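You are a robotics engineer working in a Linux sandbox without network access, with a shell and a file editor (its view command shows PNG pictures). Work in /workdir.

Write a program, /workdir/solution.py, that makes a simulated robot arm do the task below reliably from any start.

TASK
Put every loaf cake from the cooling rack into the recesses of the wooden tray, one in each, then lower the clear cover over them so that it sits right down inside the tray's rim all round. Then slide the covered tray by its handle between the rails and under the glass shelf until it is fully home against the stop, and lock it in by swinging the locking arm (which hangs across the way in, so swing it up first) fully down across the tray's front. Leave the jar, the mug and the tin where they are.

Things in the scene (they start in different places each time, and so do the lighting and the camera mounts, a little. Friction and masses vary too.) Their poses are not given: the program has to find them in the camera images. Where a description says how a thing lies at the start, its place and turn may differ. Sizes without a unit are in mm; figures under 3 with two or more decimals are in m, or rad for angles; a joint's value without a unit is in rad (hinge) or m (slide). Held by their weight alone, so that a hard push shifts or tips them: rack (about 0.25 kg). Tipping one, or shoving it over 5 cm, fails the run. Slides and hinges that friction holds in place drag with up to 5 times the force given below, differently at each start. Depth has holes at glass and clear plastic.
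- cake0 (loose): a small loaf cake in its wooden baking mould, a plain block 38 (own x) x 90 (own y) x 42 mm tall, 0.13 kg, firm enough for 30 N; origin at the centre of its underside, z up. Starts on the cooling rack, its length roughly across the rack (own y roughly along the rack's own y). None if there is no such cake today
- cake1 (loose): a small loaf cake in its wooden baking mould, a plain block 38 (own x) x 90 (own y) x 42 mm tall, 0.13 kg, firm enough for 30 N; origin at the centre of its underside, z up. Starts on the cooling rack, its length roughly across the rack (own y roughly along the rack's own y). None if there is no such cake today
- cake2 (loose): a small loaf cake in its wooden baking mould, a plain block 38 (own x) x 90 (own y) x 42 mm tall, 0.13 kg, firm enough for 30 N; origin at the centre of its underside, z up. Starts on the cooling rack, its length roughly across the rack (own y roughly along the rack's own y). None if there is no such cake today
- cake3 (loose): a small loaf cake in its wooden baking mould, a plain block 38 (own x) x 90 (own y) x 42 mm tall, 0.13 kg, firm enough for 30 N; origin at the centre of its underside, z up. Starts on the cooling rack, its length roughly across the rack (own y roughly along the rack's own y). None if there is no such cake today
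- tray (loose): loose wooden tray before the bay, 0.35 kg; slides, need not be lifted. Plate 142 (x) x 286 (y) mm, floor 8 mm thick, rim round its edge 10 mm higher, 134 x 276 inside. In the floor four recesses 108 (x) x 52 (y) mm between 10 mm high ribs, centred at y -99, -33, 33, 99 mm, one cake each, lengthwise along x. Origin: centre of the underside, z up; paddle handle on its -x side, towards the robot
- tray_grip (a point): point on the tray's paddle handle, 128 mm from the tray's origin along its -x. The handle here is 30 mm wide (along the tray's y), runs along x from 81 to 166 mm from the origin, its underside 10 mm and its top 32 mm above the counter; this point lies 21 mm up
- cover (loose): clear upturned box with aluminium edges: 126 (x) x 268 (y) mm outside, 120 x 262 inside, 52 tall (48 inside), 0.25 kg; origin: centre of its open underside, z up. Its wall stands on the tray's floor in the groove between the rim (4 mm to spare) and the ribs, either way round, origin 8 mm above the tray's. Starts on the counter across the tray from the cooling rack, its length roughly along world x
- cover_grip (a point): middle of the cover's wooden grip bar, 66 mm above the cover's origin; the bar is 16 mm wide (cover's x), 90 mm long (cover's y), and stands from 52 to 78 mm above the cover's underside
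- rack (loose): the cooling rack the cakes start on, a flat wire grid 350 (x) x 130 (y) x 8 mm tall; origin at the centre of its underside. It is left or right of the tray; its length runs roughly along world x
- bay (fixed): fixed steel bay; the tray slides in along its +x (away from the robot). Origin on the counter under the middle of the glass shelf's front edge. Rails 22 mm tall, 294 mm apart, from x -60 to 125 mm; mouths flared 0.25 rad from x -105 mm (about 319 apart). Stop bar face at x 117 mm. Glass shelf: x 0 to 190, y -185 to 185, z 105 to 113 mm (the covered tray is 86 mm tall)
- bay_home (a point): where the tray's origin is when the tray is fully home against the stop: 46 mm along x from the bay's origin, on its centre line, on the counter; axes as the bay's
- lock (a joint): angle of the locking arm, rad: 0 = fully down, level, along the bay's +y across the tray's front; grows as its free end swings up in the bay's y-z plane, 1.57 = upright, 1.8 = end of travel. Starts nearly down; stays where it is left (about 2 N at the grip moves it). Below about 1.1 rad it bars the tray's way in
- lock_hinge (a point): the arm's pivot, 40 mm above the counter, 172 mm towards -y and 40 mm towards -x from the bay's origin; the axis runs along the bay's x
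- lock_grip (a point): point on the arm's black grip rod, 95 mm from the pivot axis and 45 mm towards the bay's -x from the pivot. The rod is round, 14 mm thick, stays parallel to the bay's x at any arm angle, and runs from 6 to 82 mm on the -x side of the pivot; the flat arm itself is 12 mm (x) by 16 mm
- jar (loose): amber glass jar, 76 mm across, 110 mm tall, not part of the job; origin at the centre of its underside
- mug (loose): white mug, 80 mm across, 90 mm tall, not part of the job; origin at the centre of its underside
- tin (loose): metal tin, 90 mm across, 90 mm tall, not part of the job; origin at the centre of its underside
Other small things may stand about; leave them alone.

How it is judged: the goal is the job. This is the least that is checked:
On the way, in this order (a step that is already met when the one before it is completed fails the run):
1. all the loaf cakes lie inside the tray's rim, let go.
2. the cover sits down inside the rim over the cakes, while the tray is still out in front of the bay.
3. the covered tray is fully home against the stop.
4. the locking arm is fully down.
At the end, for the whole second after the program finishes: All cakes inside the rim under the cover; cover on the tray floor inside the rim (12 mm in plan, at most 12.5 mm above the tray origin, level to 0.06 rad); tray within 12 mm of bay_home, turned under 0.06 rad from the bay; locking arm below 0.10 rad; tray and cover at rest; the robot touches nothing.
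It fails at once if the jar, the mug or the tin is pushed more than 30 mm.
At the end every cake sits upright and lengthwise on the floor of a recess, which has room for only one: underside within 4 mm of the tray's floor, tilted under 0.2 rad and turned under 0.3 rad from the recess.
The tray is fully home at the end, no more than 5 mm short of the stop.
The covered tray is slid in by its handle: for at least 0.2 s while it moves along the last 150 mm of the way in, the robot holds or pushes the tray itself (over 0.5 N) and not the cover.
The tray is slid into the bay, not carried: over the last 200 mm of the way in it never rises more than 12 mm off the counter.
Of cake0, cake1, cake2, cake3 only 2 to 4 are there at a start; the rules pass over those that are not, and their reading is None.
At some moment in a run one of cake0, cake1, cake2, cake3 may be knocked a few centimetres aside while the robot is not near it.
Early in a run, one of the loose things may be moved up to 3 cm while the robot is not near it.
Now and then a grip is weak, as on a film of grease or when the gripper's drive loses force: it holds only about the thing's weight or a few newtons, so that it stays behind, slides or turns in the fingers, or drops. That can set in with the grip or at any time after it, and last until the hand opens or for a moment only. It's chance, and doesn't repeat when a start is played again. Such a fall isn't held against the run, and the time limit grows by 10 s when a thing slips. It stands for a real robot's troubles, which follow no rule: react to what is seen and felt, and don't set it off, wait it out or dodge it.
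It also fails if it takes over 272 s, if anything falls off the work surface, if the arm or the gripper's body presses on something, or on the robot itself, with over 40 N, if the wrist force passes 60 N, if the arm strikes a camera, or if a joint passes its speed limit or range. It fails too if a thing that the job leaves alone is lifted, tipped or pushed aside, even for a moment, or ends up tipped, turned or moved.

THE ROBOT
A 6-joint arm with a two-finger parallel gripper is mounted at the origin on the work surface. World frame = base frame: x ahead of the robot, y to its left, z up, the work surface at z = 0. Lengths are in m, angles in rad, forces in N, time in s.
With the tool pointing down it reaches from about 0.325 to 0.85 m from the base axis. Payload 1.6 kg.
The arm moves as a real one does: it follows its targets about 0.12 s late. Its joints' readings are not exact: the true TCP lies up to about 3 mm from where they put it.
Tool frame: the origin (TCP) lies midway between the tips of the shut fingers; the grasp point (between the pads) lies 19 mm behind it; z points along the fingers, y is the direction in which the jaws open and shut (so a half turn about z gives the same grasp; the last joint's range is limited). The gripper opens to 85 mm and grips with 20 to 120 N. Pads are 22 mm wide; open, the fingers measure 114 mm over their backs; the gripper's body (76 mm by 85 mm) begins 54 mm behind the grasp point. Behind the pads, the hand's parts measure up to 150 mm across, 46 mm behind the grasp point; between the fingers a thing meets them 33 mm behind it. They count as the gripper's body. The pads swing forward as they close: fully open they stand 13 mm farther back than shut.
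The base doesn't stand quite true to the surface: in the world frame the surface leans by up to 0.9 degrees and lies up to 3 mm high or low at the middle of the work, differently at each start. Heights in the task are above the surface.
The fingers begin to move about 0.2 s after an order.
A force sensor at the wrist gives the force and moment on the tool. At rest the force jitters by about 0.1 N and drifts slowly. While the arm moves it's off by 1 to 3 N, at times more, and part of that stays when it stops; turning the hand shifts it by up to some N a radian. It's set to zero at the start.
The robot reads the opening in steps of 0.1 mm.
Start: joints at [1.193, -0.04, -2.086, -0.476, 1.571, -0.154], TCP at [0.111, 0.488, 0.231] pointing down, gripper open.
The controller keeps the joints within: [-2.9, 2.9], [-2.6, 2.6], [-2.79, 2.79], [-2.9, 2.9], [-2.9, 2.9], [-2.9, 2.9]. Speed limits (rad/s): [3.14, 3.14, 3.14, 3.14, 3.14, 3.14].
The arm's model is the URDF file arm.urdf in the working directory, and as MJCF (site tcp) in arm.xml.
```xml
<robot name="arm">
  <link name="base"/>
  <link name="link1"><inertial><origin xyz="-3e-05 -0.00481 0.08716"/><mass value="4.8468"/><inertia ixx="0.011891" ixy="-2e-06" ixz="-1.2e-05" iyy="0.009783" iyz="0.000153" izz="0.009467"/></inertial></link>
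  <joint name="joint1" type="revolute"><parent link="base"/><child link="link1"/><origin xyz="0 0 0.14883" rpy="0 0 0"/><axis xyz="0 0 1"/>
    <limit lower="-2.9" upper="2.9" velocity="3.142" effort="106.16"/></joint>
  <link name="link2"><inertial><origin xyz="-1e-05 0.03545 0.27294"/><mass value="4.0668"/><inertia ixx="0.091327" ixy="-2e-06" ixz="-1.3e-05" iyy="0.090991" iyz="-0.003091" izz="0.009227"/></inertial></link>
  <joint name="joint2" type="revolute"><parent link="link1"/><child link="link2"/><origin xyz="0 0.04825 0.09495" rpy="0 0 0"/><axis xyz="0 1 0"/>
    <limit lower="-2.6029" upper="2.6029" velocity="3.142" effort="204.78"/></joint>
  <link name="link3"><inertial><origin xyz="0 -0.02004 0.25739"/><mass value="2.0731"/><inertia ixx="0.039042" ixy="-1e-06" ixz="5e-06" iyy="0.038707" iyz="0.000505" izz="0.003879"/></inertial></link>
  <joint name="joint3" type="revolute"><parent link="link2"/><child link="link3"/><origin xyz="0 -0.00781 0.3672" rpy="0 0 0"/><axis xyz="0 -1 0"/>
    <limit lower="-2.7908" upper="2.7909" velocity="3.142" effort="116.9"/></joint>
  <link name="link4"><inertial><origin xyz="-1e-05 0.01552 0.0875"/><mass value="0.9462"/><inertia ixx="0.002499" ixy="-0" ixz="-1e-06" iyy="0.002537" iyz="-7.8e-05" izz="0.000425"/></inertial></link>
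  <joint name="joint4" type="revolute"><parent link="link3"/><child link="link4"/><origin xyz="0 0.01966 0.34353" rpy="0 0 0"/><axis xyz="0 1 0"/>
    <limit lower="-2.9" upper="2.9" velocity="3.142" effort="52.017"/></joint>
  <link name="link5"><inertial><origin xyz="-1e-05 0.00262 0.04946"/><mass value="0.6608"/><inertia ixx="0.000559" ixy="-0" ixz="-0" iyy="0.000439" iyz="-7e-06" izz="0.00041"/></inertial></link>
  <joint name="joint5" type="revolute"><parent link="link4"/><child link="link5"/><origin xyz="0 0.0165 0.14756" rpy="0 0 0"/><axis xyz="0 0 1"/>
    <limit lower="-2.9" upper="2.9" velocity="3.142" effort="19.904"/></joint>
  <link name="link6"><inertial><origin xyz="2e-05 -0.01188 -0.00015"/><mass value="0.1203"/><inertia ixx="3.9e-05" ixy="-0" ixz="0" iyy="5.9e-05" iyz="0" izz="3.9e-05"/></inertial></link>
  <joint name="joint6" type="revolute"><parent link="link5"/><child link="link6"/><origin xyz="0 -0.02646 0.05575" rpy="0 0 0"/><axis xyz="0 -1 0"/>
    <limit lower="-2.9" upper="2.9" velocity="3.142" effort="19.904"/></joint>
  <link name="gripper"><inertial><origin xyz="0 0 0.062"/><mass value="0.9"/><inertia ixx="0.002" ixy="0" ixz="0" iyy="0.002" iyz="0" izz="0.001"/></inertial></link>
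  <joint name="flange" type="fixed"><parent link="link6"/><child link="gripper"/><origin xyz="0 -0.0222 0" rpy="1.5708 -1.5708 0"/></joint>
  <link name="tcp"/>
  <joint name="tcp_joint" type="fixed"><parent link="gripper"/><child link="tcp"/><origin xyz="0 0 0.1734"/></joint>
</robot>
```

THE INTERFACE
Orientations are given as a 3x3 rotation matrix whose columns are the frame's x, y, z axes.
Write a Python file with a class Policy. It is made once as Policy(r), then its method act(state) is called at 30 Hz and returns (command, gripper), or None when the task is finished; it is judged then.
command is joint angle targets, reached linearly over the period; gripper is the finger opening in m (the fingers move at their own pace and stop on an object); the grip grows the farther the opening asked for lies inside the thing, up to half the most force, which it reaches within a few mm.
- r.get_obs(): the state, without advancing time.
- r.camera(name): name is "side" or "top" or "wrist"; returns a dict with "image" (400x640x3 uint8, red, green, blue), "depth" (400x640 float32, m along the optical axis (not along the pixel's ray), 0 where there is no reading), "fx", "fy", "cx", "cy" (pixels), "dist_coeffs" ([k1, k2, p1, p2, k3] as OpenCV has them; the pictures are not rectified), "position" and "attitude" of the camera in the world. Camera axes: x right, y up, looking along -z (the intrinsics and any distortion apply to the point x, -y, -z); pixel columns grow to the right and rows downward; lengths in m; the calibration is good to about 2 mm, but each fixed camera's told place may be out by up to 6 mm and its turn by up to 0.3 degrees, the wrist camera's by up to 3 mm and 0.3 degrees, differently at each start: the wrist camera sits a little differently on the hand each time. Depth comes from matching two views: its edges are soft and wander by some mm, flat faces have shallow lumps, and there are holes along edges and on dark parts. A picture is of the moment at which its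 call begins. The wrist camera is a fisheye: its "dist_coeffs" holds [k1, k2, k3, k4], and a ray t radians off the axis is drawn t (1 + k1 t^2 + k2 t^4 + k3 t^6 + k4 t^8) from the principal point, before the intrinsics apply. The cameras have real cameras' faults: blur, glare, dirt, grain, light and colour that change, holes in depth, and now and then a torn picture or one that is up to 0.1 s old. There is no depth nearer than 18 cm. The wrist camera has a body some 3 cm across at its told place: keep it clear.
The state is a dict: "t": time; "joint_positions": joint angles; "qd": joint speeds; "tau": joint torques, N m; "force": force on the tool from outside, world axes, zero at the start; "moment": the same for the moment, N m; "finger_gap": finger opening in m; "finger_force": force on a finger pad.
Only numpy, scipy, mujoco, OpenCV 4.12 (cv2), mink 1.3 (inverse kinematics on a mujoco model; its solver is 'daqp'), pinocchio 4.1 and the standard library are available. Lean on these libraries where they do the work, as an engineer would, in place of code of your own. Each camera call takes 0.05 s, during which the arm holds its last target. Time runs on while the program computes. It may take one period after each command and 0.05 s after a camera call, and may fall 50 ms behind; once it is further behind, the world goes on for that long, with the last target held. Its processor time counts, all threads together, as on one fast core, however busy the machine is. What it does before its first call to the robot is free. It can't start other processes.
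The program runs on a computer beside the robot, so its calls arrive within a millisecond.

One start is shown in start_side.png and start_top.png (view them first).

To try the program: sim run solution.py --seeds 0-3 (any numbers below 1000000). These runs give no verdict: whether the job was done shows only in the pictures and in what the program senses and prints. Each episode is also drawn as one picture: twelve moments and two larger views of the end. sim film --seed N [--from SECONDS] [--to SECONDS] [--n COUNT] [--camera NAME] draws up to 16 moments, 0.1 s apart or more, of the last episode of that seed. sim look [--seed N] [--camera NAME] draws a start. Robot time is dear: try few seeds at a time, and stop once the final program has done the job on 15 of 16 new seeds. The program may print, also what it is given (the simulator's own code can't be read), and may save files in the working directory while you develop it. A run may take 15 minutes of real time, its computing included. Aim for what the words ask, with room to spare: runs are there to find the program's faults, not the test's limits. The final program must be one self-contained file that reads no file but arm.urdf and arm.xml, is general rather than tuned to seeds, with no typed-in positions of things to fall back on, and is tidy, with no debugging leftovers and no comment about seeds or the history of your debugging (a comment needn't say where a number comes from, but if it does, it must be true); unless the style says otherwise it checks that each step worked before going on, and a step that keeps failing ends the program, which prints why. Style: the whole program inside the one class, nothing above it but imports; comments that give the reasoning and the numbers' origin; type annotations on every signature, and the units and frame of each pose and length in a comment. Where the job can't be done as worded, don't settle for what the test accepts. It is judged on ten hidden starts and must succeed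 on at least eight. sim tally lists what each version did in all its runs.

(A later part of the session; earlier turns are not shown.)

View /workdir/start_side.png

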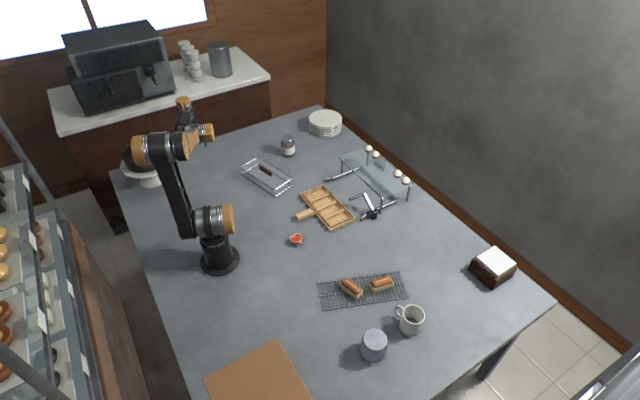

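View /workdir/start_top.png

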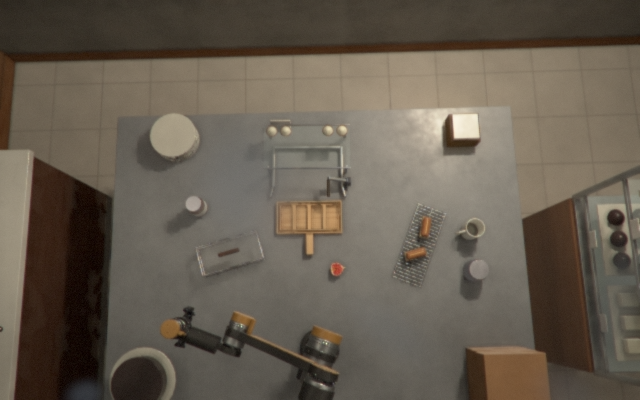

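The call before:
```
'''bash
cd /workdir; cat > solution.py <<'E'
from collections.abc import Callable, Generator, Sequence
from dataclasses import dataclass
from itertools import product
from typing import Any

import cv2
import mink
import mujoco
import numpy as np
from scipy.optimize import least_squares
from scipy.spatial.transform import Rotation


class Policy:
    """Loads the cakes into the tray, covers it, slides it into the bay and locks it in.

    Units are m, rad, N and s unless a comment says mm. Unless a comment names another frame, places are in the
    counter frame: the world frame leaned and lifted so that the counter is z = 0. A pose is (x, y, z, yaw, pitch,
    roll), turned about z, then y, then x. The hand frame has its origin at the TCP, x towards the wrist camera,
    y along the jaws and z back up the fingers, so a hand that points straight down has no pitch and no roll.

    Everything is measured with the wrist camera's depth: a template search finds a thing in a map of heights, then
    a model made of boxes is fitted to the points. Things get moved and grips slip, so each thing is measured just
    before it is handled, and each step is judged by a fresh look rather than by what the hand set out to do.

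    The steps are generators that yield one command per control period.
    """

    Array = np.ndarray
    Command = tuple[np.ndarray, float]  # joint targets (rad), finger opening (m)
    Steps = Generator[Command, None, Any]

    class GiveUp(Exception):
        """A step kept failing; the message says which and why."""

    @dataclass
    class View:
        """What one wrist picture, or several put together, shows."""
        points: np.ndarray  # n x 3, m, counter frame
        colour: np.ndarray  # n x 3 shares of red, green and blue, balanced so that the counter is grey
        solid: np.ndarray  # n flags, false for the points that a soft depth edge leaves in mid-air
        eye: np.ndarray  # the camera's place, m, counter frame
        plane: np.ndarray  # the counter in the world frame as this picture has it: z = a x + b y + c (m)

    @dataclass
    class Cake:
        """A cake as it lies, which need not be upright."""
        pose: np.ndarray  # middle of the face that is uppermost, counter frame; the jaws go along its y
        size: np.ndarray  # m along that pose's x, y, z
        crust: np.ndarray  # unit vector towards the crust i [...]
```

            room = min(self.room(start, self.hand_points(0.0), ground),
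                       self.room(self.compose(level, [-end * (cake.size[0] / 2 + 0.02), 0, 0, 0, 0, 0]), ahead, ground))
            if room > best_room and self.reachable(start):
                best, best_room = (start, stop), room
        if best is None:
            raise self.GiveUp("a cake lies where the fingers can neither grip it nor push it free")
        self.say("no room for the fingers, so a cake is pushed out from the others")
        self.opening = 0.0
        if (yield from self.approach(best[0])):
            yield from self.move(best[1], speed=0.04, until=self.pressed(10.0))
            yield from self.move(self.hand + 0.15 * (best[0] - best[1]))
        yield from self.withdraw()

    def free_spot(self) -> Array:
        """(x, y) of a bare patch of counter at mid reach, with as much room round it as the leaning hand needs."""
        bare = (np.nan_to_num(self.relief, nan=1.0) < 0.005) & (self.ground() < 0.005)
        room = cv2.distanceTransform(bare.astype(np.uint8), cv2.DIST_L2, 3) * self.CELL
        places = self.cell_places()
        reach = np.linalg.norm(places, axis=-1)
        score = np.minimum(room, 0.15) - 0.05 * np.linalg.norm(places - self.tray[:2], axis=-1)
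        score[(reach < 0.42) | (reach > 0.70)] = -1
        return places[np.unravel_index(np.argmax(score), score.shape)]

    # ------------------------------------------------------------------ cover

    def look_at_cover(self) -> Steps:
        """Measures the cover from right above it, with the hand turned as it will be for the grip."""
        for attempt in range(self.TRIES):
            if attempt >= 2:
                yield from self.survey()
            height = self.cover[2] + 0.165 + 0.05 * (attempt % 2)  # m; puts the bar 0.23 m or more from the camera
            view = yield from self.look(self.cover[:2], self.cover_grasp()[3], height)
            cover = self.find_cover(view, self.cover)
            if cover is not None:
                self.cover = cover
                if np.linalg.norm(cover[:2] - view.eye[:2]) < 0.05 or attempt == self.TRIES - 1:
                    return
        raise self.GiveUp("the cover is no longer to be seen")

    def cover_grasp(self) -> Array:
        """The hand's pose on the middle of the bar, fingertips 5 mm above the lid, camera on the outer side."""
        grasps = [self.nearest_turn(self.compose(self.cover, [0, 0, 0.057, side * np.pi / 2, 0, 0]))
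                  for side in (-1, 1)]
        return grasps[int(np.argmin([abs(grasp[3] - self.bearing(grasp)) for grasp in grasps]))]

    def carry_cover(self, goal: Array) -> Steps:
        """Takes the cover from where it was last measured and sets it down at the pose `goal`, either way round."""
        if not (yield from self.take(self.cover_grasp(), 0.045, 0.016, firm=True)):
            return
        self.relief[self.footprint(self.cover, self.COVER_BODY, 0.008)] = 0.0
        # The jaws have centred and squared the bar; along it, and in height, the hand sits where it came down.
        grasp = self.relative(self.cover, self.felt_pose())
        grasp[0], grasp[3] = 0.0, np.sign(grasp[3]) * np.pi / 2
        load = self.load_points(grasp, self.COVER_BODY)
        targets = [self.nearest_turn(self.compose(self.compose(goal, [0, 0, 0, flip, 0, 0]), grasp))
                   for flip in (0, np.pi)]
        target = targets[int(np.argmin([abs(target[3] - self.hand[3]) for target in targets]))]
        self.cover = None
        if (yield from self.carry(target, load, hover=True, lowest=grasp[2] + 0.064)):  # m; cake tops are at 0.050
            yield from self.set_down(target, exact=True)
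        else:
            self.say("the cover slipped out of the fingers")
        self.cover = np.array([*self.hand[:2], goal[2], self.hand[3] + np.pi / 2, 0, 0])
        yield from self.let_go(0.045)

    def cover_is_seated(self) -> bool:
        """Whether the cover is over the tray with all four corners down at the floor's height.

        On the rim or a rib it would stand 10 mm higher, and on a cake that lies across a rib about 4 mm.
        """
        corners = self.place(self.cover, np.array(list(product((-0.063, 0.063), (-0.134, 0.134), (0.0,)))))
        off = np.linalg.norm(self.cover[:2] - self.tray[:2])
        return bool(np.abs(corners[:, 2] - self.FLOOR).max() < 0.003 and off < 0.035)

    def cover_is_over_tray(self) -> bool:
        return bool((self.footprint(self.cover, self.COVER_BODY, 0.012) & self.footprint(self.tray, self.TRAY, 0)).any())

    def over_tray(self, spot: Array) -> bool:
        """Whether (x, y) lies on the tray's plate."""
        return bool(np.all(np.abs(self.local(self.tray, np.array([*spot, 0]))[:2]) < [0.071, 0.143]))

    # ------------------------------------------------------------------ sliding the tray in

    def slide_home(self) -> Steps:
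        """Grips the handle, lines the tray up with the rails and pushes until the stop is both felt and seen."""
        grasp = np.array([-0.122, 0, 0.011, 0, 0, 0])  # tray frame; the pads cover the handle's whole height
        felt_stop = False
        for attempt in range(self.TRIES + 2):
            # The cover hides the rim from above, so the camera stands over the handle to see the near side.
            view = yield from self.look(self.place(self.tray, np.array([-0.11, 0, 0]))[:2], self.tray[3], 0.17)
            tray, cover = self.find_tray(view, self.tray, covered=True), self.find_cover(view, self.cover)
            if tray is None:
                continue
            self.tray, self.cover = tray, self.compose(tray, [0, 0, self.FLOOR, 0, 0, 0])
            x, y, _, yaw, _, _ = self.relative(self.bay, self.tray)
            if felt_stop and x > self.HOME - 0.003 and abs(y) < 0.008 and abs(yaw) < 0.04:
                self.say(f"the tray is home, seen {1000 * (self.HOME - x):.1f} mm from the stop")
                return
            if attempt:
                self.say(f"the tray is {1000 * (self.HOME - x):.0f} mm short of home")
            if attempt > self.TRIES:
                break
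            if not (yield from self.take(self.compose(self.tray, grasp), 0.056, 0.030, firm=True)):
                continue
            # The flared mouths begin at bay x -0.105 and the tray's front is 0.071 ahead of its origin.
            lined_up = self.compose(self.bay, [max(x, -0.185), 0, 0, 0, 0, 0])
            if x < -0.13:  # m; any farther in, the rails already hold it straight
                yield from self.move(self.compose(lined_up, grasp), speed=0.04, spin=0.12, until=self.pressed(25.0))
            felt_stop = yield from self.push_to_stop(self.HOME + grasp[0])
            self.tray = self.compose(self.felt_pose() * [1, 1, 0, 1, 0, 0], [-grasp[0], 0, 0, 0, 0, 0])
            self.cover = self.compose(self.tray, [0, 0, self.FLOOR, 0, 0, 0])
            yield from self.let_go(0.056)
        raise self.GiveUp("the tray could not be brought home against the stop")

    def push_to_stop(self, goal: float) -> Steps:
        """Pushes along the bay's x until something stops the hand, due at bay x `goal` (m); true if so felt."""
        axes = self.turn(self.bay)
        yield from self.wait(0.2)
        rest, drag, speed = self.force(), 8.0, 0.0  # N, N, m/s
        while (left := goal - self.relative(self.bay, self.hand)[0]) > -0.012:
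            force = axes.inv().apply(self.force() - rest)
            if -force[0] > drag + (10.0 if left < 0.012 else 18.0):
                # Backing off takes the load out of the arm, which would otherwise jump as the fingers open.
                yield from self.wait(0.2)
                yield from self.ease_off(rest, axes.apply([-1, 0, 0]))
                return True
            if left > 0.02:
                drag += 0.05 * (min(-force[0], 12.0) - drag)  # the sliding friction, averaged over about 0.7 s
            speed = min(speed + 0.005, 0.07, 0.008 + 1.2 * max(left - 0.010, 0))
            step = np.array([speed, *self.give_way(force[1:])]) * self.PERIOD
            yield self.order(self.hand + [*axes.apply(step), 0, 0, 0])
        return False

    def ease_off(self, rest: Array, direction: Array) -> Steps:
        """Backs away along `direction`, 3 mm at most, until the force that way is within 5 N of `rest`."""
        for _ in range(20):
            if (self.force() - rest) @ direction < 5.0:
                return
            yield self.order(self.hand + [*(0.00015 * direction), 0, 0, 0])

    @staticmethod
    def give_way(force: Array) -> Array:
        """The speed (m/s) at which the hand yields to a force (N), past the 3 N that the sensor is off in motion."""
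        return np.clip(0.0008 * (force - np.clip(force, -3.0, 3.0)), -0.015, 0.015)

    # ------------------------------------------------------------------ lock

    def swing_lock(self, goal: float) -> Steps:
        """Swings the locking arm to the angle `goal` by its rod, which turns between the pads of the upright hand."""
        for attempt in range(self.TRIES + 1):
            spot = self.place(self.bay, np.array([-0.07, -0.05, 0]))[:2]
            view = yield from self.look(spot, self.bay[3], height=0.22)  # m; the raised rod is then in depth range
            self.measure_bay(view)
            if abs(self.lock - goal) < (0.05 if goal == 0 else 0.17):  # rad; down means under 0.10
                self.say(f"the lock stands at {self.lock:.2f} rad")
                return
            if attempt == self.TRIES:
                break
            if (yield from self.take(self.rod_grasp(self.lock), 0.040, 0.014, firm=False)):
                # Down, it is driven a little past its end of travel, so that the end itself stops it.
                yield from self.follow_arc(goal if goal else -0.06)
                yield from self.let_go(0.040)
        raise self.GiveUp(f"the lock stays at {self.lock:.2f} rad instead of {goal:.2f}")

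    def rod_grasp(self, angle: float) -> Array:
        """The hand's pose that has the rod between the pads, 16 mm up from the fingertips, at this arm angle."""
        rod = self.HINGE + [-0.048, 0.095 * np.cos(angle), 0.095 * np.sin(angle)]
        return self.compose(self.bay, [rod[0], rod[1], rod[2] - 0.016, 0, 0, 0])

    def follow_arc(self, goal: float) -> Steps:
        """Leads the gripped rod round to the angle `goal`, yielding along the arm, until it gets there or is held up."""
        yield from self.wait(0.2)
        axes, rest = self.turn(self.bay), self.force()
        angle, sense, rate, drag = self.lock, np.sign(goal - self.lock), 0.0, 12.0  # rad, sign, rad/s, N
        while (left := sense * (goal - angle)) > 0 and not self.emptied():
            along = axes.apply([0, np.cos(angle), np.sin(angle)])
            onward = sense * axes.apply([0, -np.sin(angle), np.cos(angle)])
            force = self.force() - rest
            if -force @ onward > drag + (10.0 if left < 0.15 else 20.0):
                break
            if left > 0.2:
                drag += 0.05 * (min(-force @ onward, 18.0) - drag)
            rate = min(rate + 0.04, 0.6, 0.1 + 2.0 * max(left - 0.1, 0))
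            angle += sense * rate * self.PERIOD
            step = (0.095 * rate * onward + self.give_way(force @ along) * along) * self.PERIOD
            yield self.order(self.hand + [*step, 0, 0, 0])
        yield from self.wait(0.2)
        yield from self.ease_off(rest, -sense * axes.apply([0, -np.sin(angle), np.cos(angle)]))

    # ------------------------------------------------------------------ handling

    def approach(self, pose: Array) -> Steps:
        """Brings the hand to `pose` along its fingers; false if it ran into something on the way."""
        pose = self.nearest_turn(pose)
        near = self.nearest_turn(self.compose(pose, [0, 0, 0.045, 0, 0, 0]))
        yield from self.travel(np.array([*near[:2], max(near[2], min(self.hand[2], self.TRAVEL)), *near[3:]]))
        if not (yield from self.move(near, speed=0.2, until=self.pressed(10.0))):
            return False
        return (yield from self.move(pose, speed=0.06, until=self.pressed(7.0)))

    def take(self, pose: Array, opening: float, width: float, firm: bool) -> Steps:
        """Comes to `pose` with the fingers at `opening` and grips a thing `width` thick (m); true if it has it."""
        self.opening = opening
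        if (yield from self.approach(pose)):
            yield from self.wait(0.2)
            yield from self.close_on(width, firm)
            if abs(self.state["finger_gap"] - width) < 0.006 and not self.emptied():
                return True
            self.say(f"the fingers closed to {1000 * self.state['finger_gap']:.1f} mm, not to {1000 * width:.0f}")
        else:
            self.say("the fingers met something on the way down")
        yield from self.let_go(opening)
        return False

    def close_on(self, width: float, firm: bool) -> Steps:
        """Closes the fingers on a thing `width` thick (m), at full force if `firm`, else as lightly as will hold."""
        self.opening = width - (0.008 if firm else 0.001)
        yield from self.wait(0.3)
        yield from self.fingers_at_rest()

    def fingers_at_rest(self) -> Steps:
        for _ in range(15):
            gap = self.state["finger_gap"]
            yield from self.wait(0.13)
            if abs(self.state["finger_gap"] - gap) < 0.00015:
                return

    def emptied(self) -> bool:
        """Whether the fingers have closed as far as ordered and press on nothing."""
        return self.state["finger_gap"] < self.opening + 0.0006 and self.state["finger_force"] < 1.0

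    def carry(self, goal: Array, load: Array, hover: bool = False, lowest: float = 0.0) -> Steps:
        """Lifts the load (points, hand frame) and carries it level to the pose `goal`; false if it was lost.

        It goes no higher than the things on its way ask, since a load that falls a long way tumbles. With `hover`
        it stays at that height above the goal. `lowest` is a floor (m) for the TCP's height.
        """
        body, ground = np.vstack([load, self.hand_points(self.state["finger_gap"])]), self.ground(margin=0.012)
        heights = [pose[2] - self.room(pose, body, ground) for pose in self.path(goal, np.linspace(0, 1, 25))]
        height = max(max(heights) + 0.014, lowest, 0.0 if hover else goal[2], self.hand[2] - 0.03)
        if height > self.hand[2] + 0.002:
            if not (yield from self.move(np.array([*self.hand[:2], height, *self.hand[3:]]), 0.12, until=self.emptied)):
                return False
        return (yield from self.move(np.array([*goal[:2], height, *goal[3:]]), 0.17, spin=0.8, until=self.emptied))

    def set_down(self, pose: Array, exact: bool = False) -> Steps:
        """Lowers the load, due to touch with the hand at `pose`, until the wrist feels it stand on something."""
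        above = pose + [0, 0, 0.016, 0, 0, 0]  # m; just over the tray's rim and ribs
        if (yield from self.move(above, speed=0.08, until=self.pressed(6.0))):
            yield from (self.settle() if exact else self.wait(0.15))
            yield from self.move(pose - [0, 0, 0.008, 0, 0, 0], speed=0.018, until=self.pressed(5.0))
        yield from self.wait(0.1)

    def let_go(self, opening: float) -> Steps:
        """Opens the fingers to `opening` (m) and draws the hand clear."""
        self.opening = max(opening, self.state["finger_gap"] + 0.006)
        yield from self.wait(0.3)
        yield from self.fingers_at_rest()
        yield from self.withdraw()

    def withdraw(self) -> Steps:
        """Draws the hand back along its fingers; whatever comes next takes it up from there."""
        yield from self.move(self.nearest_turn(self.compose(self.hand, [0, 0, 0.04, 0, 0, 0])), speed=0.1)
        self.trim[:] = 0

    # ------------------------------------------------------------------ motion

    def look(self, spot: Array, yaw: float, height: float) -> Steps:
        """Puts the camera over (x, y) `spot`, the TCP at `height` (m) and the hand at `yaw`; returns the View."""
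        pose = self.nearest_turn(np.array([*(spot - 0.069 * np.array([np.cos(yaw), np.sin(yaw)])), height, yaw, 0, 0]))
        reach = np.linalg.norm(pose[:2])
        pose[:2] *= np.clip(reach, self.NEAREST, self.FARTHEST - 0.05) / reach
        self.opening = 0.085  # open fingers hide the least
        yield from self.travel(pose)
        return (yield from self.picture())

    def travel(self, goal: Array) -> Steps:
        """Moves the empty hand to the pose `goal`: up as far as the way asks, across, then down."""
        body, ground = self.hand_points(0.085), self.ground(margin=0.02)
        shares = np.linspace(0, 1, 20)
        lack = np.array([0.02 - self.room(pose, body, ground) for pose in self.path(goal, shares)])
        if lack.max() > 0:
            needed = (self.hand[2] + shares * (goal[2] - self.hand[2]) + lack).max()
            height = max(min(needed, self.TRAVEL + 0.05), min(self.hand[2], goal[2]))
            if height > self.hand[2]:
                yield from self.move(np.array([*self.hand[:2], height, *self.hand[3:]]))
            if height > goal[2]:
                yield from self.move(np.array([*goal[:2], height, *goal[3:]]))
        yield from self.move(goal)

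    def path(self, goal: Array, shares: Array) -> Array:
        """Hand poses at these shares of the straight way to `goal`, bent outward where it comes too near the base."""
        poses = self.hand + shares[:, None] * (goal - self.hand)
        nearest = min(self.NEAREST, np.linalg.norm(self.hand[:2]), np.linalg.norm(goal[:2]))
        poses[:, :2] *= np.maximum(1, nearest / np.linalg.norm(poses[:, :2], axis=1))[:, None]
        return poses

    def move(self, goal: Array, speed: float = 0.28, spin: float = 1.0, until: Callable[[], bool] | None = None) -> Steps:
        """Moves to the pose `goal` at a mean `speed` (m/s) and `spin` (rad/s); false if `until` stopped it first.

        The profile is minimum jerk, which peaks at 1.9 times the mean: 1 rad/s leaves a third of the joints' limit.
        """
        change = goal - self.hand
        swing = self.bearing(goal) - self.bearing(self.hand)
        distance, angle = np.linalg.norm(change[:3]), max(np.abs(change[3:]).max(), abs(change[3] - swing), abs(swing))
        if distance < 1e-4 and angle < 1e-3:
            return True
        duration = max(distance / speed, angle / spin, 1.6 * np.sqrt(distance), 0.7 * np.sqrt(angle), 0.25)
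        time = np.linspace(0, 1, int(duration / self.PERIOD) + 2)[1:]
        for pose in self.path(goal, time ** 3 * (10 - 15 * time + 6 * time ** 2)):
            yield self.order(pose)
            if until is not None and until():
                # The arm is 0.12 s behind its target and would go on pressing, so the target comes back to it.
                yield self.order((self.hand + self.felt_pose()) / 2)
                return False
        return True

    def pressed(self, limit: float) -> Callable[[], bool]:
        """A test for the wrist force having changed by more than `limit` (N) from what it is now."""
        rest = self.force()

        def test() -> bool:
            return bool(np.linalg.norm(self.force() - rest) > limit)
        return test

    def force(self) -> Array:
        """The wrist force (N); the counter leans too little for the frame to matter."""
        return np.array(self.state["force"])

    def wait(self, duration: float) -> Steps:
        for _ in range(round(duration / self.PERIOD)):
            yield self.joints + self.trim, self.opening

    def settle(self) -> Steps:
        """Trims away the joints' standing error, which is worth about 1 mm at the TCP."""
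        yield from self.wait(0.25)
        for _ in range(18):
            self.trim += 0.12 * (self.joints - self.state["joint_positions"])
            yield from self.wait(self.PERIOD)

    def order(self, pose: Array) -> Command:
        """The command that puts the hand at `pose`; no joint is asked for more than 2.7 of its 3.14 rad/s."""
        self.hand = np.array(pose)
        step = self.solve(pose, self.joints, 2) - self.joints
        self.joints = self.joints + step / max(1.0, np.abs(step).max() / (2.7 * self.PERIOD))
        return self.joints + self.trim, self.opening

    def solve(self, pose: Array, joints: Array, rounds: int) -> Array:
        """Inverse kinematics for a hand pose, by Newton rounds from `joints` (rad)."""
        tool = np.eye(4)  # world frame; the tool's z runs along the fingers, against the hand frame's
        tool[:3, :3] = (self.turn(self.counter) * self.turn(pose)).as_matrix() * [1, -1, -1]
        tool[:3, 3] = self.place(self.counter, pose[:3])
        self.tcp_task.set_target(mink.SE3.from_matrix(tool))
        self.arm.update(joints)
        for _ in range(rounds):
            step = mink.solve_ik(self.arm, [self.tcp_task], 1.0, "daqp", damping=1e-6)
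            self.arm.integrate_inplace(step / max(1.0, np.abs(step).max() / 0.5), 1.0)
        return self.arm.q.copy()

    def reachable(self, pose: Array) -> bool:
        """Whether the arm gets to this hand pose well inside its joints' range, with its wrist clear of the counter."""
        joints = self.solve(pose, self.joints, 14)
        there = np.linalg.norm(self.tcp_task.compute_error(self.arm)) < 1e-3
        inside = np.all(np.abs(joints) < self.model.jnt_range[:, 1] - 0.06)
        return bool(there and inside and self.arm.data.body("link4").xpos[2] > 0.15)

    def felt_pose(self) -> Array:
        """The hand's pose by the joints' readings."""
        self.arm.update(np.array(self.state["joint_positions"]))
        tool = self.arm.get_transform_frame_to_world("tcp", "site").as_matrix()
        angles = Rotation.from_matrix(tool[:3, :3] * [1, -1, -1]).as_euler("ZYX")
        return self.nearest_turn(self.relative(self.counter, np.array([*tool[:3, 3], *angles])))

    def nearest_turn(self, pose: Array) -> Array:
        """The same hand pose with its yaw within half a turn of its bearing, as the last joint's range has it."""
        pose = np.array(pose, float)
        pose[3] = self.bearing(pose) + (pose[3] - self.bearing(pose) + np.pi) % (2 * np.pi) - np.pi
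        return pose

    # ------------------------------------------------------------------ room to move

    def hand_points(self, opening: float) -> Array:
        """Points (m, hand frame) on the hand's underside with the fingers at `opening`, from the task's sizes."""
        half = opening / 2
        back = 0.013 * (opening / 0.085) ** 2  # the pads swing back on an arc as they open
        fine = [[-0.012, 0.012, half, half + 0.015, back, back], [-0.012, 0.012, -half - 0.015, -half, back, back]]
        coarse = [[-0.020, 0.020, -half - 0.033, half + 0.033, back + 0.036, back + 0.036],  # knuckles
                  [-0.042, 0.042, -0.068, 0.068, 0.070, 0.070],  # body
                  [0.050, 0.088, -0.020, 0.020, 0.122, 0.122]]  # camera, 69 mm out and 142 mm up
        return np.vstack([self.box_points(np.array(fine), 0.004), self.box_points(np.array(coarse))])

    def load_points(self, grasp: Array, boxes: Array) -> Array:
        """Points (m, hand frame) through a thing's boxes when the hand has the pose `grasp` in the thing's frame."""
        return self.local(grasp, self.box_points(boxes, 0.012))

    @staticmethod
    def cake_box(size: Array) -> Array:
        """A cake of this size (m) as a box in its Cake pose's frame."""
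        return np.array([[-size[0] / 2, size[0] / 2, -size[1] / 2, size[1] / 2, -size[2], 0]])

    @staticmethod
    def box_points(boxes: Array, spacing: float = 0.008) -> Array:
        """A grid of points through the boxes, at most `spacing` (m) apart."""
        grids = [np.meshgrid(*[np.linspace(low, high, int(np.ceil((high - low) / spacing)) + 1)
                               for low, high in box.reshape(3, 2)]) for box in boxes]
        return np.vstack([np.stack(grid, axis=-1).reshape(-1, 3) for grid in grids])

    def ground(self, margin: float = 0.0, without: tuple[Array, Array] | None = None) -> Array:
        """Map of the heights (m) to keep above, spread sideways by `margin` (m), less one thing (pose, boxes).

        The shelf and the cover give no depth, and the lock is often too near to give any, so they come from models.
        """
        ground = np.nan_to_num(self.relief)
        if without is not None:
            ground[self.footprint(*without, 0.005)] = 0.0
        solids = [] if self.cover is None else [(self.cover, self.COVER_BODY), (self.cover, self.COVER_BAR)]
        if self.bay is not None:
            arm = self.compose(self.bay, [*self.HINGE, 0, 0, self.lock])
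            solids += [(self.bay, self.BAY_SHELF), (arm, self.LOCK_ARM), (arm, self.LOCK_ROD)]
        for pose, boxes in solids:
            cells = self.footprint(pose, boxes, 0.0)
            ground[cells] = np.maximum(ground[cells], self.place(pose, self.box_points(boxes, 1.0))[:, 2].max())
        across = 2 * round(margin / self.CELL) + 1
        return cv2.dilate(ground, cv2.getStructuringElement(cv2.MORPH_ELLIPSE, (across, across)))

    def room(self, pose: Array, body: Array, ground: Array) -> float:
        """The least height (m) above `ground` of the points `body`, given in the frame of `pose`."""
        points = self.place(pose, body)
        return float((points[:, 2] - ground[self.cells(points)]).min())

    def footprint(self, pose: Array, boxes: Array, margin: float) -> Array:
        """Map of the cells under the boxes of a thing at `pose`, the boxes grown by `margin` (m)."""
        mask = np.zeros(self.MAP_SHAPE, np.uint8)
        for box in boxes + margin * np.array([-1, 1, -1, 1, 0, 0]):
            corners = self.place(pose, np.array(list(product(*box.reshape(3, 2)))))
            outline = 16 * ((corners[:, :2] - self.MAP_CORNER) / self.CELL - 0.5)
            cv2.fillConvexPoly(mask, cv2.convexHull(outline[:, ::-1].round().astype(np.int32)), 1, shift=4)
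        return mask > 0

    def cells(self, points: Array) -> tuple[Array, Array]:
        """Map indices of points; those beyond the map fall on its border."""
        index = np.clip((points[:, :2] - self.MAP_CORNER) // self.CELL, 0, np.array(self.MAP_SHAPE) - 1).astype(int)
        return index[:, 0], index[:, 1]

    def cell_places(self) -> Array:
        """(x, y) of every map cell's middle."""
        return self.MAP_CORNER + (np.moveaxis(np.indices(self.MAP_SHAPE), 0, -1) + 0.5) * self.CELL

    # ------------------------------------------------------------------ seeing

    def picture(self) -> Steps:
        """Takes a wrist picture once the arm is still, enters it in the relief and returns it as a View."""
        for _ in range(self.TRIES):
            yield from self.wait(0.35)  # s; the arm lags by 0.12 and a picture may be 0.1 old
            view = self.read(self.r.camera("wrist"))
            if view is not None:
                fresh = self.height_map(view.points[view.solid])
                # Far off, the view is so slanting that it sees little of the tops, so it only fills gaps there.
                near = np.linalg.norm(self.cell_places() - view.eye[:2], axis=-1) < 0.9 * view.eye[2]
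                self.relief = np.where(np.isfinite(fresh) & (near | np.isnan(self.relief)), fresh, self.relief)
                return view
        raise self.GiveUp("the wrist camera does not show a flat counter")

    def read(self, shot: dict[str, Any]) -> View | None:
        """Turns a wrist picture into points, levelled on the counter that it shows; None if it shows none."""
        if self.rays is None:
            pixels = np.moveaxis(np.indices(shot["depth"].shape)[::-1], 0, -1).astype(float)
            matrix = np.array([[shot["fx"], 0, shot["cx"]], [0, shot["fy"], shot["cy"]], [0, 0, 1]])
            flat = cv2.fisheye.undistortPoints(pixels, matrix, np.array(shot["dist_coeffs"]))
            self.rays = np.dstack([flat[..., 0], -flat[..., 1], -np.ones(flat.shape[:2])])
        # Beyond 70 degrees off the axis (tangent 2.75) depth along the axis places a point too poorly.
        seen = (shot["depth"] > 0) & (np.abs(self.rays[..., :2]).max(axis=-1) < 2.75)
        eye = np.array(shot["position"]) + self.turn(self.hand).apply(self.mount_error)  # world frame
        points = (self.rays[seen] * shot["depth"][seen, None]) @ np.array(shot["attitude"]).T + eye
        sample = points[::7]
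        sample = sample[(np.linalg.norm(sample[:, :2] - eye[:2], axis=1) < 0.5) & (np.abs(sample[:, 2]) < 0.03)]
        if len(sample) < 1000:
            return None
        terms, plane = np.c_[sample[:, :2], np.ones(len(sample))], np.zeros(3)
        for band in (0.03, 0.008, 0.005, 0.003, 0.002, 0.002, 0.002):  # m; narrows until the tray and rack drop out
            flat = np.abs(sample[:, 2] - terms @ plane) < band
            plane = np.linalg.lstsq(terms[flat], sample[flat, 2], rcond=None)[0]
        if flat.mean() < 0.5 or np.abs(plane[:2]).max() > 0.03:
            return None
        # Turning the points about the camera until this plane is level takes out the camera's own tilt error.
        level = self.plane_pose(plane)
        above = self.local(level, eye)[2]
        eye_seen = np.array([*self.local(self.counter, eye)[:2], above])
        points = (points - eye) @ self.turn(level).as_matrix() + eye_seen
        heights = np.full(seen.shape, np.inf, np.float32)
        heights[seen] = points[:, 2]
        lowest, highest = cv2.erode(heights, np.ones((3, 3)))[seen], cv2.dilate(heights, np.ones((3, 3)))[seen]
        solid = (points[:, 2] - lowest < 0.005) | (highest - points[:, 2] < 0.003)
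        colour = cv2.blur(shot["image"], (3, 3))[seen] + 1.0
        colour /= np.median(colour[np.abs(points[:, 2]) < 0.002][::20], axis=0)
        return self.View(points, colour / colour.sum(axis=1, keepdims=True), solid, eye_seen, plane)

    @staticmethod
    def plane_pose(plane: Array) -> Array:
        """The pose (world frame) whose xy plane is z = a x + b y + c."""
        return np.array([0, 0, plane[2], 0, -np.arctan(plane[0]), np.arctan(plane[1])])

    def set_counter(self, plane: Array) -> None:
        """Lays the counter frame on a plane (world frame), leaving the hand where it is."""
        world = self.compose(self.counter, self.hand)
        self.counter = self.plane_pose(plane)
        self.hand = self.nearest_turn(self.relative(self.counter, world))

    def merge(self, views: list[View]) -> View:
        """Joins views, taking each patch of counter from the camera that stood nearest to it, with some overlap."""
        parts = []
        for view in views:
            away = [np.linalg.norm(view.points[:, :2] - other.eye[:2], axis=1) for other in [view, *views]]
            keep = away[0] < np.min(away, axis=0) + 0.08
            parts.append((view.points[keep], view.colour[keep], view.solid[keep]))
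        return self.View(*[np.concatenate(part) for part in zip(*parts)], views[-1].eye, views[-1].plane)

    def height_map(self, points: Array) -> Array:
        """Map of the highest point (m) in each cell; gaps one cell wide are filled, the rest is NaN."""
        heights = np.full(self.MAP_SHAPE, -1, np.float32)
        np.maximum.at(heights, self.cells(points), points[:, 2].astype(np.float32))
        heights = np.where(heights > -1, heights, cv2.morphologyEx(heights, cv2.MORPH_CLOSE, np.ones((3, 3))))
        heights[[0, -1]], heights[:, [0, -1]] = -1, -1
        return np.where(heights > -0.02, heights, np.nan)

    def match(self, layers: list[tuple[Array, Array, float]], yaws: Array, allowed: Array) -> tuple[Array, float]:
        """The level pose, with its origin on an `allowed` cell, at which a template fits best, and its score.

        A layer is (map of flags, boxes, weight), and scores its weight times the share of set flags under its boxes.
        """
        half = int(max(np.hypot(np.abs(boxes[:, :2]).max(), np.abs(boxes[:, 2:4]).max())
                       for _, boxes, _ in layers) / self.CELL) + 1
        column, row, width, height = cv2.boundingRect(allowed.astype(np.uint8))
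        window = np.s_[row:row + height + 2 * half, column:column + width + 2 * half]
        maps = [np.pad(flags.astype(np.float32), half)[window] for flags, _, _ in layers]
        barred = ~allowed[row:row + height, column:column + width]
        centre = self.MAP_CORNER + (half + 0.5) * self.CELL
        best, best_score = np.zeros(6), -np.inf
        for yaw in yaws:
            score = np.where(barred, -np.inf, 0.0)
            for flags, (_, boxes, weight) in zip(maps, layers):
                stamp = self.footprint([*centre, 0, yaw, 0, 0], boxes * [1, 1, 1, 1, 0, 0], -0.001)
                stamp = stamp[:2 * half + 1, :2 * half + 1].astype(np.float32)
                score += weight / stamp.sum() * cv2.matchTemplate(flags, stamp, cv2.TM_CCORR)
            if score.max() > best_score:
                cell = np.array(np.unravel_index(np.argmax(score), score.shape)) + [row, column]
                best, best_score = np.array([*(self.MAP_CORNER + (cell + 0.5) * self.CELL), 0, yaw, 0, 0]), score.max()
        return best, float(best_score)

    def around(self, spot: Sequence[float], radius: float) -> Array:
        """Map of the cells within `radius` (m) of (x, y)."""
        mask = np.zeros(self.MAP_SHAPE, np.uint8)
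        row, column = self.cells(np.array([spot[:2]]))
        return cv2.circle(mask, (int(column[0]), int(row[0])), round(radius / self.CELL), 1, -1) > 0

    @staticmethod
    def distance(points: Array, boxes: Array, rounding: float = 0.0) -> Array:
        """Signed distance (m) from points to the nearest of the boxes, their edges rounded to a radius (m)."""
        nearest = np.full(len(points), np.inf)
        axes = np.ascontiguousarray(points.T)
        for box in boxes:
            x, y, z = [np.abs(axis - (low + high) / 2) - (high - low) / 2 + rounding
                       for axis, low, high in zip(axes, box[::2], box[1::2])]
            outside = np.sqrt(np.maximum(x, 0) ** 2 + np.maximum(y, 0) ** 2 + np.maximum(z, 0) ** 2)
            nearest = np.minimum(nearest, outside + np.minimum(np.maximum(np.maximum(x, y), z), 0) - rounding)
        return nearest

    @staticmethod
    def refine(misfit: Callable[[Array, Array], Array], guess: Array, free: Sequence[int], points: Array,
               most: int = 2500) -> Array:
        """Adjusts the `free` entries of `guess` (3 lengths, then angles) until `misfit(guess, points)` (m) is least.

        The loss is Cauchy's, first at 4 mm to pull in from a cell or two away, then at the depth's own noise, 1 mm.
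        """
        points, values, free = points[::len(points) // most + 1], np.array(guess, float), list(free)

        def residuals(entries: np.ndarray) -> np.ndarray:
            values[free] = entries
            return misfit(values, points)
        for scale in (0.004, 0.001):
            values[free] = least_squares(residuals, values[free], loss="cauchy", f_scale=scale, ftol=2e-4, max_nfev=15,
                                         x_scale=[0.001 if entry < 3 else 0.01 for entry in free]).x
        return values

    def find_tray(self, view: View, near: Array | None, covered: bool = False) -> Array | None:
        """The tray's pose, sought near an earlier one or, without that, all over the map; None if it is not there."""
        heights = self.height_map(view.points)
        raised = np.abs(heights - 0.018) < 0.005
        beside = np.array([[-160, -90, 22, 40, 0, 0], [-160, -90, -40, -22, 0, 0], [-190, -174, -15, 15, 0, 0],
                           [-90, -78, 25, 140, 0, 0], [-90, -78, -140, -25, 0, 0]]) / 1000  # bare counter
        layers = [(np.abs(heights - 0.032) < 0.005, self.TRAY_HANDLE, 1.0), (heights > 0.005, beside, -1.0),
                  (raised, self.TRAY_RIM[:1] if covered else np.vstack([self.TRAY_RIM, self.TRAY_RIBS]), 1.0)]
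        if near is None:  # its handle is towards the robot
            pose, score = self.match(layers, np.arange(-0.7, 0.71, 0.05), self.around([0, 0], self.FARTHEST))
        else:
            pose, score = self.match(layers, near[3] + np.arange(-0.32, 0.33, 0.04), self.around(near, 0.09))
        own = self.local(pose, view.points)
        # Flat faces say nothing about the pose in plan, so the points used are those near the walls.
        close = np.flatnonzero((np.abs(own[:, 0] + 0.047) < 0.128) & (np.abs(own[:, 1]) < 0.152) & (own[:, 2] < 0.036))
        walls = self.TRAY[1:] * [1, 1, 1, 1, 0, 0] + [0, 0, 0, 0, -1, 1]
        close = close[np.abs(self.distance(own[close], walls)) < 0.007]
        if score < 0.6 or len(close) < 300:
            return None

        def misfit(pose: np.ndarray, points: np.ndarray) -> np.ndarray:
            return np.minimum(self.distance(self.local(pose, points), self.TRAY), points[:, 2])
        return self.refine(misfit, pose, (0, 1, 3), view.points[close], most=4000)

    def find_cover(self, view: View, near: Array | None) -> Array | None:
        """The cover's pose, tilt included: it shows as a bar and thin edges round a hole in the depth."""
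        heights = self.height_map(view.points)
        lid = np.array([[-52, -18, -120, 120, 0, 0], [18, 52, -120, 120, 0, 0], [-18, 18, 60, 120, 0, 0],
                        [-18, 18, -120, -60, 0, 0]]) / 1000
        high = (heights > 0.04) & (heights < 0.15)
        layers = [(high & (heights > 0.065), self.COVER_BAR, 1.0), (np.isfinite(heights), lid, -2.0),
                  (cv2.dilate(high.astype(np.uint8), np.ones((3, 3))), self.COVER_EDGES, 1.0)]
        allowed = self.around([0, 0], self.FARTHEST) if near is None else self.around(near, 0.15)
        allowed &= (heights > 0.065) & (heights < 0.15) & ~self.footprint(self.bay, self.BAY_SHELF, 0.01)
        if not allowed.any():
            return None
        pose, score = self.match(layers, np.arange(0, np.pi, 0.06), allowed)
        own = np.abs(self.local(pose, view.points))
        bar = (own[:, 0] < 0.016) & (own[:, 1] < 0.055) & (view.points[:, 2] > 0.06)
        if score < 0.8 or bar.sum() < 30:
            return None
        pose[2] = np.median(view.points[bar, 2]) - 0.078
        model = np.vstack([self.COVER_BAR, self.COVER_EDGES])
        points = view.points[(own[:, 0] < 0.075) & (own[:, 1] < 0.146) & (view.points[:, 2] > pose[2] + 0.025)]

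        def misfit(pose: np.ndarray, points: np.ndarray) -> np.ndarray:
            return self.distance(self.local(pose, points), model)
        return self.refine(misfit, pose, range(6), points)

    def search_bay(self, view: View) -> Array:
        """The bay's rough pose: two rails with bare counter between them, and behind that the shelf's hole."""
        heights = self.height_map(view.points)
        rails = np.array([[-100, 0, 147, 165, 0, 0], [-100, 0, -165, -147, 0, 0]]) / 1000
        edge = np.array([[-3, 6, -180, 180, 0, 0]]) / 1000
        layers = [(heights > 0.012, rails, 1.0), (np.abs(heights - 0.110) < 0.010, edge, 1.0),
                  (heights < 0.005, np.array([[-0.1, -0.01, -0.06, 0.135, 0, 0]]), 1.0),
                  (np.isnan(heights), np.array([[0.06, 0.12, -0.17, 0.17, 0, 0]]), 1.0)]
        if self.tray is None:
            raise self.GiveUp("the tray is nowhere to be seen")
        before = self.place(self.tray, np.array([0.2, 0, 0]))  # the tray stands before the bay and faces it
        pose, score = self.match(layers, self.tray[3] + np.arange(-0.5, 0.51, 0.025), self.around(before, 0.18))
        if score < 2.0:
            raise self.GiveUp("the bay is nowhere to be seen")
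        return pose

    def lock_distance(self, points: Array, angle: float) -> Array:
        """Distance (m) from points in the bay frame to the locking arm and its rod at this angle."""
        own = self.local([*self.HINGE, 0, 0, angle], points)
        return np.minimum(self.distance(own, self.LOCK_ARM), self.distance(own, self.LOCK_ROD, 0.007))

    def search_lock(self, view: View) -> float:
        """The lock's rough angle: the one at which most points lie on it."""
        own = self.local(self.bay, view.points)
        own = own[self.distance(own, np.array([[-0.13, -0.028, -0.215, -0.06, 0.03, 0.155]])) < 0]
        angles = np.arange(0, 1.81, 0.04)
        return float(angles[np.argmax([np.sum(self.lock_distance(own, angle) < 0.006) for angle in angles])])

    def measure_bay(self, view: View) -> None:
        """Fits the bay's pose and the lock's angle together, to the rails, the shelf's edge and the lock itself."""
        def misfit(values: np.ndarray, points: np.ndarray) -> np.ndarray:
            own = self.local(values[:6], points)
            flare = self.local([-0.060, 0.147, 0, -0.25, 0, 0], np.c_[own[:, 0], np.abs(own[:, 1]), own[:, 2]])
            fixed = self.distance(own, np.vstack([self.BAY_RAILS, self.BAY_SHELF, self.LOCK_POST]))
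            return np.min([fixed, self.distance(flare, self.BAY_FLARE), self.lock_distance(own, values[6])], axis=0)
        values = np.array([*self.bay, self.search_lock(view)])
        points = view.points[(np.linalg.norm(view.points[:, :2] - self.bay[:2], axis=1) < 0.25)
                             & (view.points[:, 2] > 0.005)]
        for band in (0.012, 0.005):  # m
            values = self.refine(misfit, values, (0, 1, 3, 6), points[np.abs(misfit(values, points)) < band])
        self.bay, self.lock = values[:6], float(values[6])

    def find_cakes(self, view: View, radius: float | None) -> list[Cake]:
        """The cakes within `radius` (m) of the spot under the camera, or all of them without a radius."""
        warm = view.colour[:, 0] - view.colour[:, 2] > 0.05  # crust and mould are over 0.09, steel and china near 0
        heights = self.height_map(view.points[view.solid])
        flags = (self.height_map(view.points[view.solid & warm]) > 0.030) & (heights < 0.125)
        flags &= ~(self.footprint(self.tray, self.TRAY_HANDLE, 0.008) & (heights < 0.036))
        flags &= ~self.footprint(self.bay, self.BAY_SHELF, 0.0) & self.around([0, 0], self.FARTHEST + 0.03)
        if self.cover is not None:
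            flags &= ~self.footprint(self.cover, self.COVER_BAR, 0.04)
        allowed = self.around([0, 0], 1.0) if radius is None else self.around(view.eye, radius)
        core = np.array([[-42, 42, -15, 15, 0, 0]]) / 1000
        ring = np.array([[-45, 45, 20, 25, 0, 0], [-45, 45, -25, -20, 0, 0], [48, 54, -19, 19, 0, 0],
                         [-54, -48, -19, 19, 0, 0]]) / 1000
        count, labels, stats, _ = cv2.connectedComponentsWithStats(flags.astype(np.uint8))
        cakes = []
        for label in np.flatnonzero(stats[1:, cv2.CC_STAT_AREA] > 90) + 1:  # cells; even an end face has 170
            blob = labels == label
            while blob.sum() > 90 and (blob & allowed).any():  # cakes that touch make one blob
                top = float(np.percentile(heights[blob], 70))
                if top > 0.082 and blob.sum() < 260:  # stands on end
                    (row, column), _, degrees = cv2.minAreaRect(np.argwhere(blob).astype(np.float32))
                    spot = self.MAP_CORNER + (np.array([row, column]) + 0.5) * self.CELL
                    pose, size = np.array([*spot, top, np.radians(degrees), 0, 0]), np.array([0.040, 0.040, 0.090])
                else:
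                    pose, score = self.match([(blob, core, 1.0), (blob, ring, -0.5)], np.arange(0, np.pi, 0.1), blob)
                    if score < 0.5:
                        break
                    size = self.UPRIGHT
                    pose[2] = np.percentile(heights[blob & self.footprint(pose, core, 0.0)], 70)
                cake = self.fit_cake(view, pose, size)
                blob &= ~self.footprint(pose, self.cake_box(size), 0.003)
                if cake is not None and allowed[self.cells(cake.pose[None])][0]:
                    cakes.append(cake)
        return cakes

    def fit_cake(self, view: View, pose: Array, size: Array) -> Cake | None:
        """Fits a cake to the points about a rough pose, and tells from the crust's colour how it lies."""
        box = self.cake_box(size)
        close = np.flatnonzero(np.abs(view.points[:, :2] - pose[:2]).max(axis=1) < 0.06)
        own = self.local(pose, view.points[close])
        close = close[(self.distance(own, box + [0, 0, 0, 0, 0, 0.02]) < 0.005) & (own[:, 2] > -0.022)]

        def misfit(pose: np.ndarray, points: np.ndarray) -> np.ndarray:
            return self.distance(self.local(pose, points), box, 0.010)  # m; about the crust's roundness
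        if len(close) < 60:
            return None
        pose = self.refine(misfit, pose, range(6), view.points[close], most=1200)
        own = self.local(pose, view.points[close])
        top = (own[:, 2] > -0.007) & (np.abs(own[:, 1]) < 0.017)
        if np.median(np.abs(misfit(pose, view.points[close]))) > 0.002 or top.sum() < 30:
            return None
        own, redness = own[top], view.colour[close[top], 0] - view.colour[close[top], 1]
        if size[2] > size[0]:  # on end: the crust is along one of the top's four sides; x is turned towards it
            slope = (redness - redness.mean()) @ own[:, :2]
            quarter = np.round(np.arctan2(slope[1], slope[0]) / (np.pi / 2)) * np.pi / 2
            return self.Cake(self.compose(pose, [0, 0, 0, quarter, 0, 0]), self.UPRIGHT[::-1], np.array([1.0, 0, 0]))
        # The two long strips of the top, clear of the pale split down the crust's middle. The first cake seen is
        # upright and gives the crust's redness in this light; the mould has a third to a half of it.
        left, right = [np.median(redness[side * own[:, 1] > np.percentile(side * own[:, 1], 70)]) for side in (1, -1)]
        self.crust_redness = self.crust_redness or (left + right) / 2
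        if min(left, right) < 0.6 * max(left, right):
            return self.Cake(pose, self.UPRIGHT[[0, 2, 1]], np.array([0, np.sign(left - right), 0]))
        return self.Cake(pose, self.UPRIGHT, np.array([0, 0, 1.0 if left + right > 1.2 * self.crust_redness else -1.0]))

    # ------------------------------------------------------------------ poses

    @staticmethod
    def turn(pose: Sequence[float]) -> Rotation:
        return Rotation.from_euler("ZYX", pose[3:6])

    @staticmethod
    def bearing(pose: Sequence[float]) -> float:
        """The direction (rad) of a place from the robot's base."""
        return float(np.arctan2(pose[1], pose[0]))

    def place(self, pose: Sequence[float], points: Array) -> Array:
        """Points (m) given in the frame of `pose`, in the frame that the pose itself is given in."""
        return points @ self.turn(pose).as_matrix().T + pose[:3]

    def local(self, pose: Sequence[float], points: Array) -> Array:
        """The reverse of `place`."""
        return (points - pose[:3]) @ self.turn(pose).as_matrix()

    def compose(self, pose: Sequence[float], inner: Sequence[float]) -> Array:
        """The pose `inner`, given in the frame of `pose`, in the frame that `pose` is given in."""
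        return np.array([*self.place(pose, np.array(inner[:3])), *(self.turn(pose) * self.turn(inner)).as_euler("ZYX")])

    def relative(self, pose: Sequence[float], other: Sequence[float]) -> Array:
        """The pose `other` in the frame of `pose`."""
        angles = (self.turn(pose).inv() * self.turn(other)).as_euler("ZYX")
        return np.array([*self.local(pose, np.array(other[:3])), *angles])
E
cat > dev/off.py <<'E'
import sys,time,pickle; sys.path.insert(0,'.'); sys.path.insert(0,'dev')
import numpy as np
from solution import Policy
np.set_printoptions(precision=4,suppress=True,linewidth=170)
class R:
    def get_obs(s): return dict(t=0,joint_positions=np.array([1.193,-0.04,-2.086,-0.476,1.571,-0.154]),force=np.zeros(3),finger_gap=.085)
def T(n,f,*a,**k):
    t=time.process_time(); r=f(*a,**k); print(f'{n} [{time.process_time()-t:.2f}s]', r if not isinstance(r,(Policy.View,list)) else ''); 
    if isinstance(r,list):
        for c in r: print('   ',c.pose,c.crust)
    return r
if __name__=='__main__':
  for f in (0,1):
    D=pickle.load(open(f'data/s{f}.pkl','rb')); p=Policy(R())
    V={i:p.read(D[i]['c']) for i in range(1,11)}; T('read',p.read,D[1]['c'])
    v=T('merge',p.merge,[V[1],V[4],V[9]])
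    p.tray=T('tray',p.find_tray,v,None); p.bay=T('bay',p.search_bay,v); p.cover=T('cover',p.find_cover,v,None); p.lock=T('lock',p.search_lock,v)
    T('cakes',p.find_cakes,v,None)
    for i in (3,5,7,8): T(f'tray{i}',p.find_tray,V[i],p.tray)
    b=p.bay.copy()
    for i in (4,6):
      for n in ('c','c2'): p.bay=b.copy(); T('bay',p.measure_bay,p.read(D[i][n])); print(p.bay,p.lock)
    for i in (1,2,9,10): T(f'cover{i}',p.find_cover,V[i],p.cover);T(f'cakes{i}',p.find_cakes,V[i],0.2)
E
OMP_NUM_THREADS=1 python dev/off.py
```

```text
read [0.03s] 
merge [0.05s] 
tray [0.40s] [ 0.5659 -0.0029  0.      0.0313  0.      0.    ]
bay [0.35s] [ 0.7565 -0.0015  0.      0.0563  0.      0.    ]
cover [0.31s] [ 0.421   0.3195  0.      0.1104 -0.0007 -0.0016]
lock [0.01s] 0.4
cakes [0.20s] 
    [ 0.3418 -0.3135  0.0492  1.7189 -0.0012 -0.1107] [0. 0. 1.]
    [ 0.4445 -0.3022  0.0491  1.1592  0.0041 -0.1015] [0. 0. 1.]
    [ 0.5315 -0.2875  0.0493  1.6727 -0.0011  0.1245] [0. 0. 1.]
    [ 0.618  -0.2843  0.0491  1.7062 -0.0012  0.1018] [0. 0. 1.]
tray3 [0.13s] [ 0.5626 -0.0062  0.      0.0327  0.      0.    ]
tray5 [0.14s] [ 0.5646 -0.0032  0.      0.0319  0.      0.    ]
tray7 [0.13s] [ 0.5675 -0.0049  0.      0.0313  0.      0.    ]
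tray8 [0.13s] [ 0.5663 -0.0077  0.      0.0317  0.      0.    ]
bay [0.05s] None
[0.7567 0.0002 0.     0.0679 0.     0.    ] 0.44077531737046477
bay [0.05s] None
[0.7568 0.0003 0.     0.0682 0.     0.    ] 0.44197582876670927
bay [0.05s] None
[0.7558 0.0001 0.     0.0717 0.     0.    ] 0.4408428966520607
bay [0.05s] None
[0.7558 0.0003 0.     0.0703 0.     0.    ] 0.44106119497013985
cover1 [0.17s] [ 0.4209  0.3195 -0.      0.1051 -0.0005 -0.0001]
cakes1 [0.01s] 
cover2 [0.18s] [ 0.4196  0.3177  0.0001  0.1036 -0.0005  0.    ]
cakes2 [0.01s] 
cover9 [0.13s] None
cakes9 [0.19s] 
    [ 0.3418 -0.3135  0.0492  1.7189 -0.0012 -0.1107] [0. 0. 1.]
    [ 0.4445 -0.3022  0.0491  1.1592  0.0041 -0.1015] [0. 0. 1.]
    [ 0.5315 -0.2875  0.0493  1.6727 -0.0011  0.1245] [0. 0. 1.]
    [ 0.6177 -0.2829  0.0492  1.7029 -0.0029  0.0897] [0. 0. 1.]
cover10 [0.01s] None
cakes10 [0.19s] 
    [ 0.3425 -0.3155  0.0494  1.72    0.0022 -0.0836] [0. 0. 1.]
    [ 0.4443 -0.3056  0.0492  1.1448  0.0078 -0.0828] [0. 0. 1.]
    [ 0.5313 -0.2897  0.0493  1.6669  0.001   0.0981] [0. 0. 1.]
    [ 0.6184 -0.2862  0.0491  1.7087  0.0002  0.1209] [0. 0. 1.]
read [0.03s] 
merge [0.03s] 
tray [0.36s] [ 0.5411  0.1108  0.     -0.1184  0.      0.    ]
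bay [0.34s] [ 0.7355  0.0975  0.     -0.0684  0.      0.    ]
cover [0.32s] [ 0.5028 -0.3372 -0.0001  2.7718 -0.0015  0.0004]
lock [0.01s] 0.56
cakes [0.11s] 
    [ 0.3844  0.3424  0.0491  2.7499  0.0014 -0.1093] [0. 0. 1.]
    [0.5689 0.3789 0.0491 0.4708 0.0019 0.1142] [0. 0. 1.]
tray3 [0.12s] [ 0.5383  0.1105  0.     -0.1222  0.      0.    ]
tray5 [0.11s] [ 0.54    0.1095  0.     -0.1203  0.      0.    ]
tray7 [0.11s] [ 0.5392  0.1079  0.     -0.1211  0.      0.    ]
tray8 [0.11s] [ 0.5375  0.1084  0.     -0.1206  0.      0.    ]
bay [0.04s] None
[ 0.7352  0.0985  0.     -0.0726  0.      0.    ] 0.5736632259764254
bay [0.05s] None
[ 0.7351  0.0992  0.     -0.0775  0.      0.    ] 0.7129387615930464
bay [0.03s] None
[ 0.734   0.0981  0.     -0.0725  0.      0.    ] 0.5759255831990903
bay [0.04s] None
[ 0.7341  0.0981  0.     -0.0728  0.      0.    ] 0.5759048662884059
cover1 [0.13s] None
cakes1 [0.09s] 
    [ 0.3844  0.3424  0.0491  2.7499  0.0014 -0.1093] [0. 0. 1.]
    [0.5689 0.3789 0.0491 0.4708 0.0019 0.1142] [0. 0. 1.]
cover2 [0.01s] None
cakes2 [0.10s] 
    [ 0.3824  0.3425  0.0493  2.741   0.0026 -0.099 ] [0. 0. 1.]
    [0.5667 0.3791 0.0492 0.4619 0.0015 0.0805] [0. 0. 1.]
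cover9 [0.14s] [ 0.5024 -0.3382 -0.0002  2.7724 -0.0021  0.0011]
cakes9 [0.01s] 
cover10 [0.17s] [ 0.501  -0.34   -0.      2.7735  0.0009 -0.0002]
cakes10 [0.01s]
```

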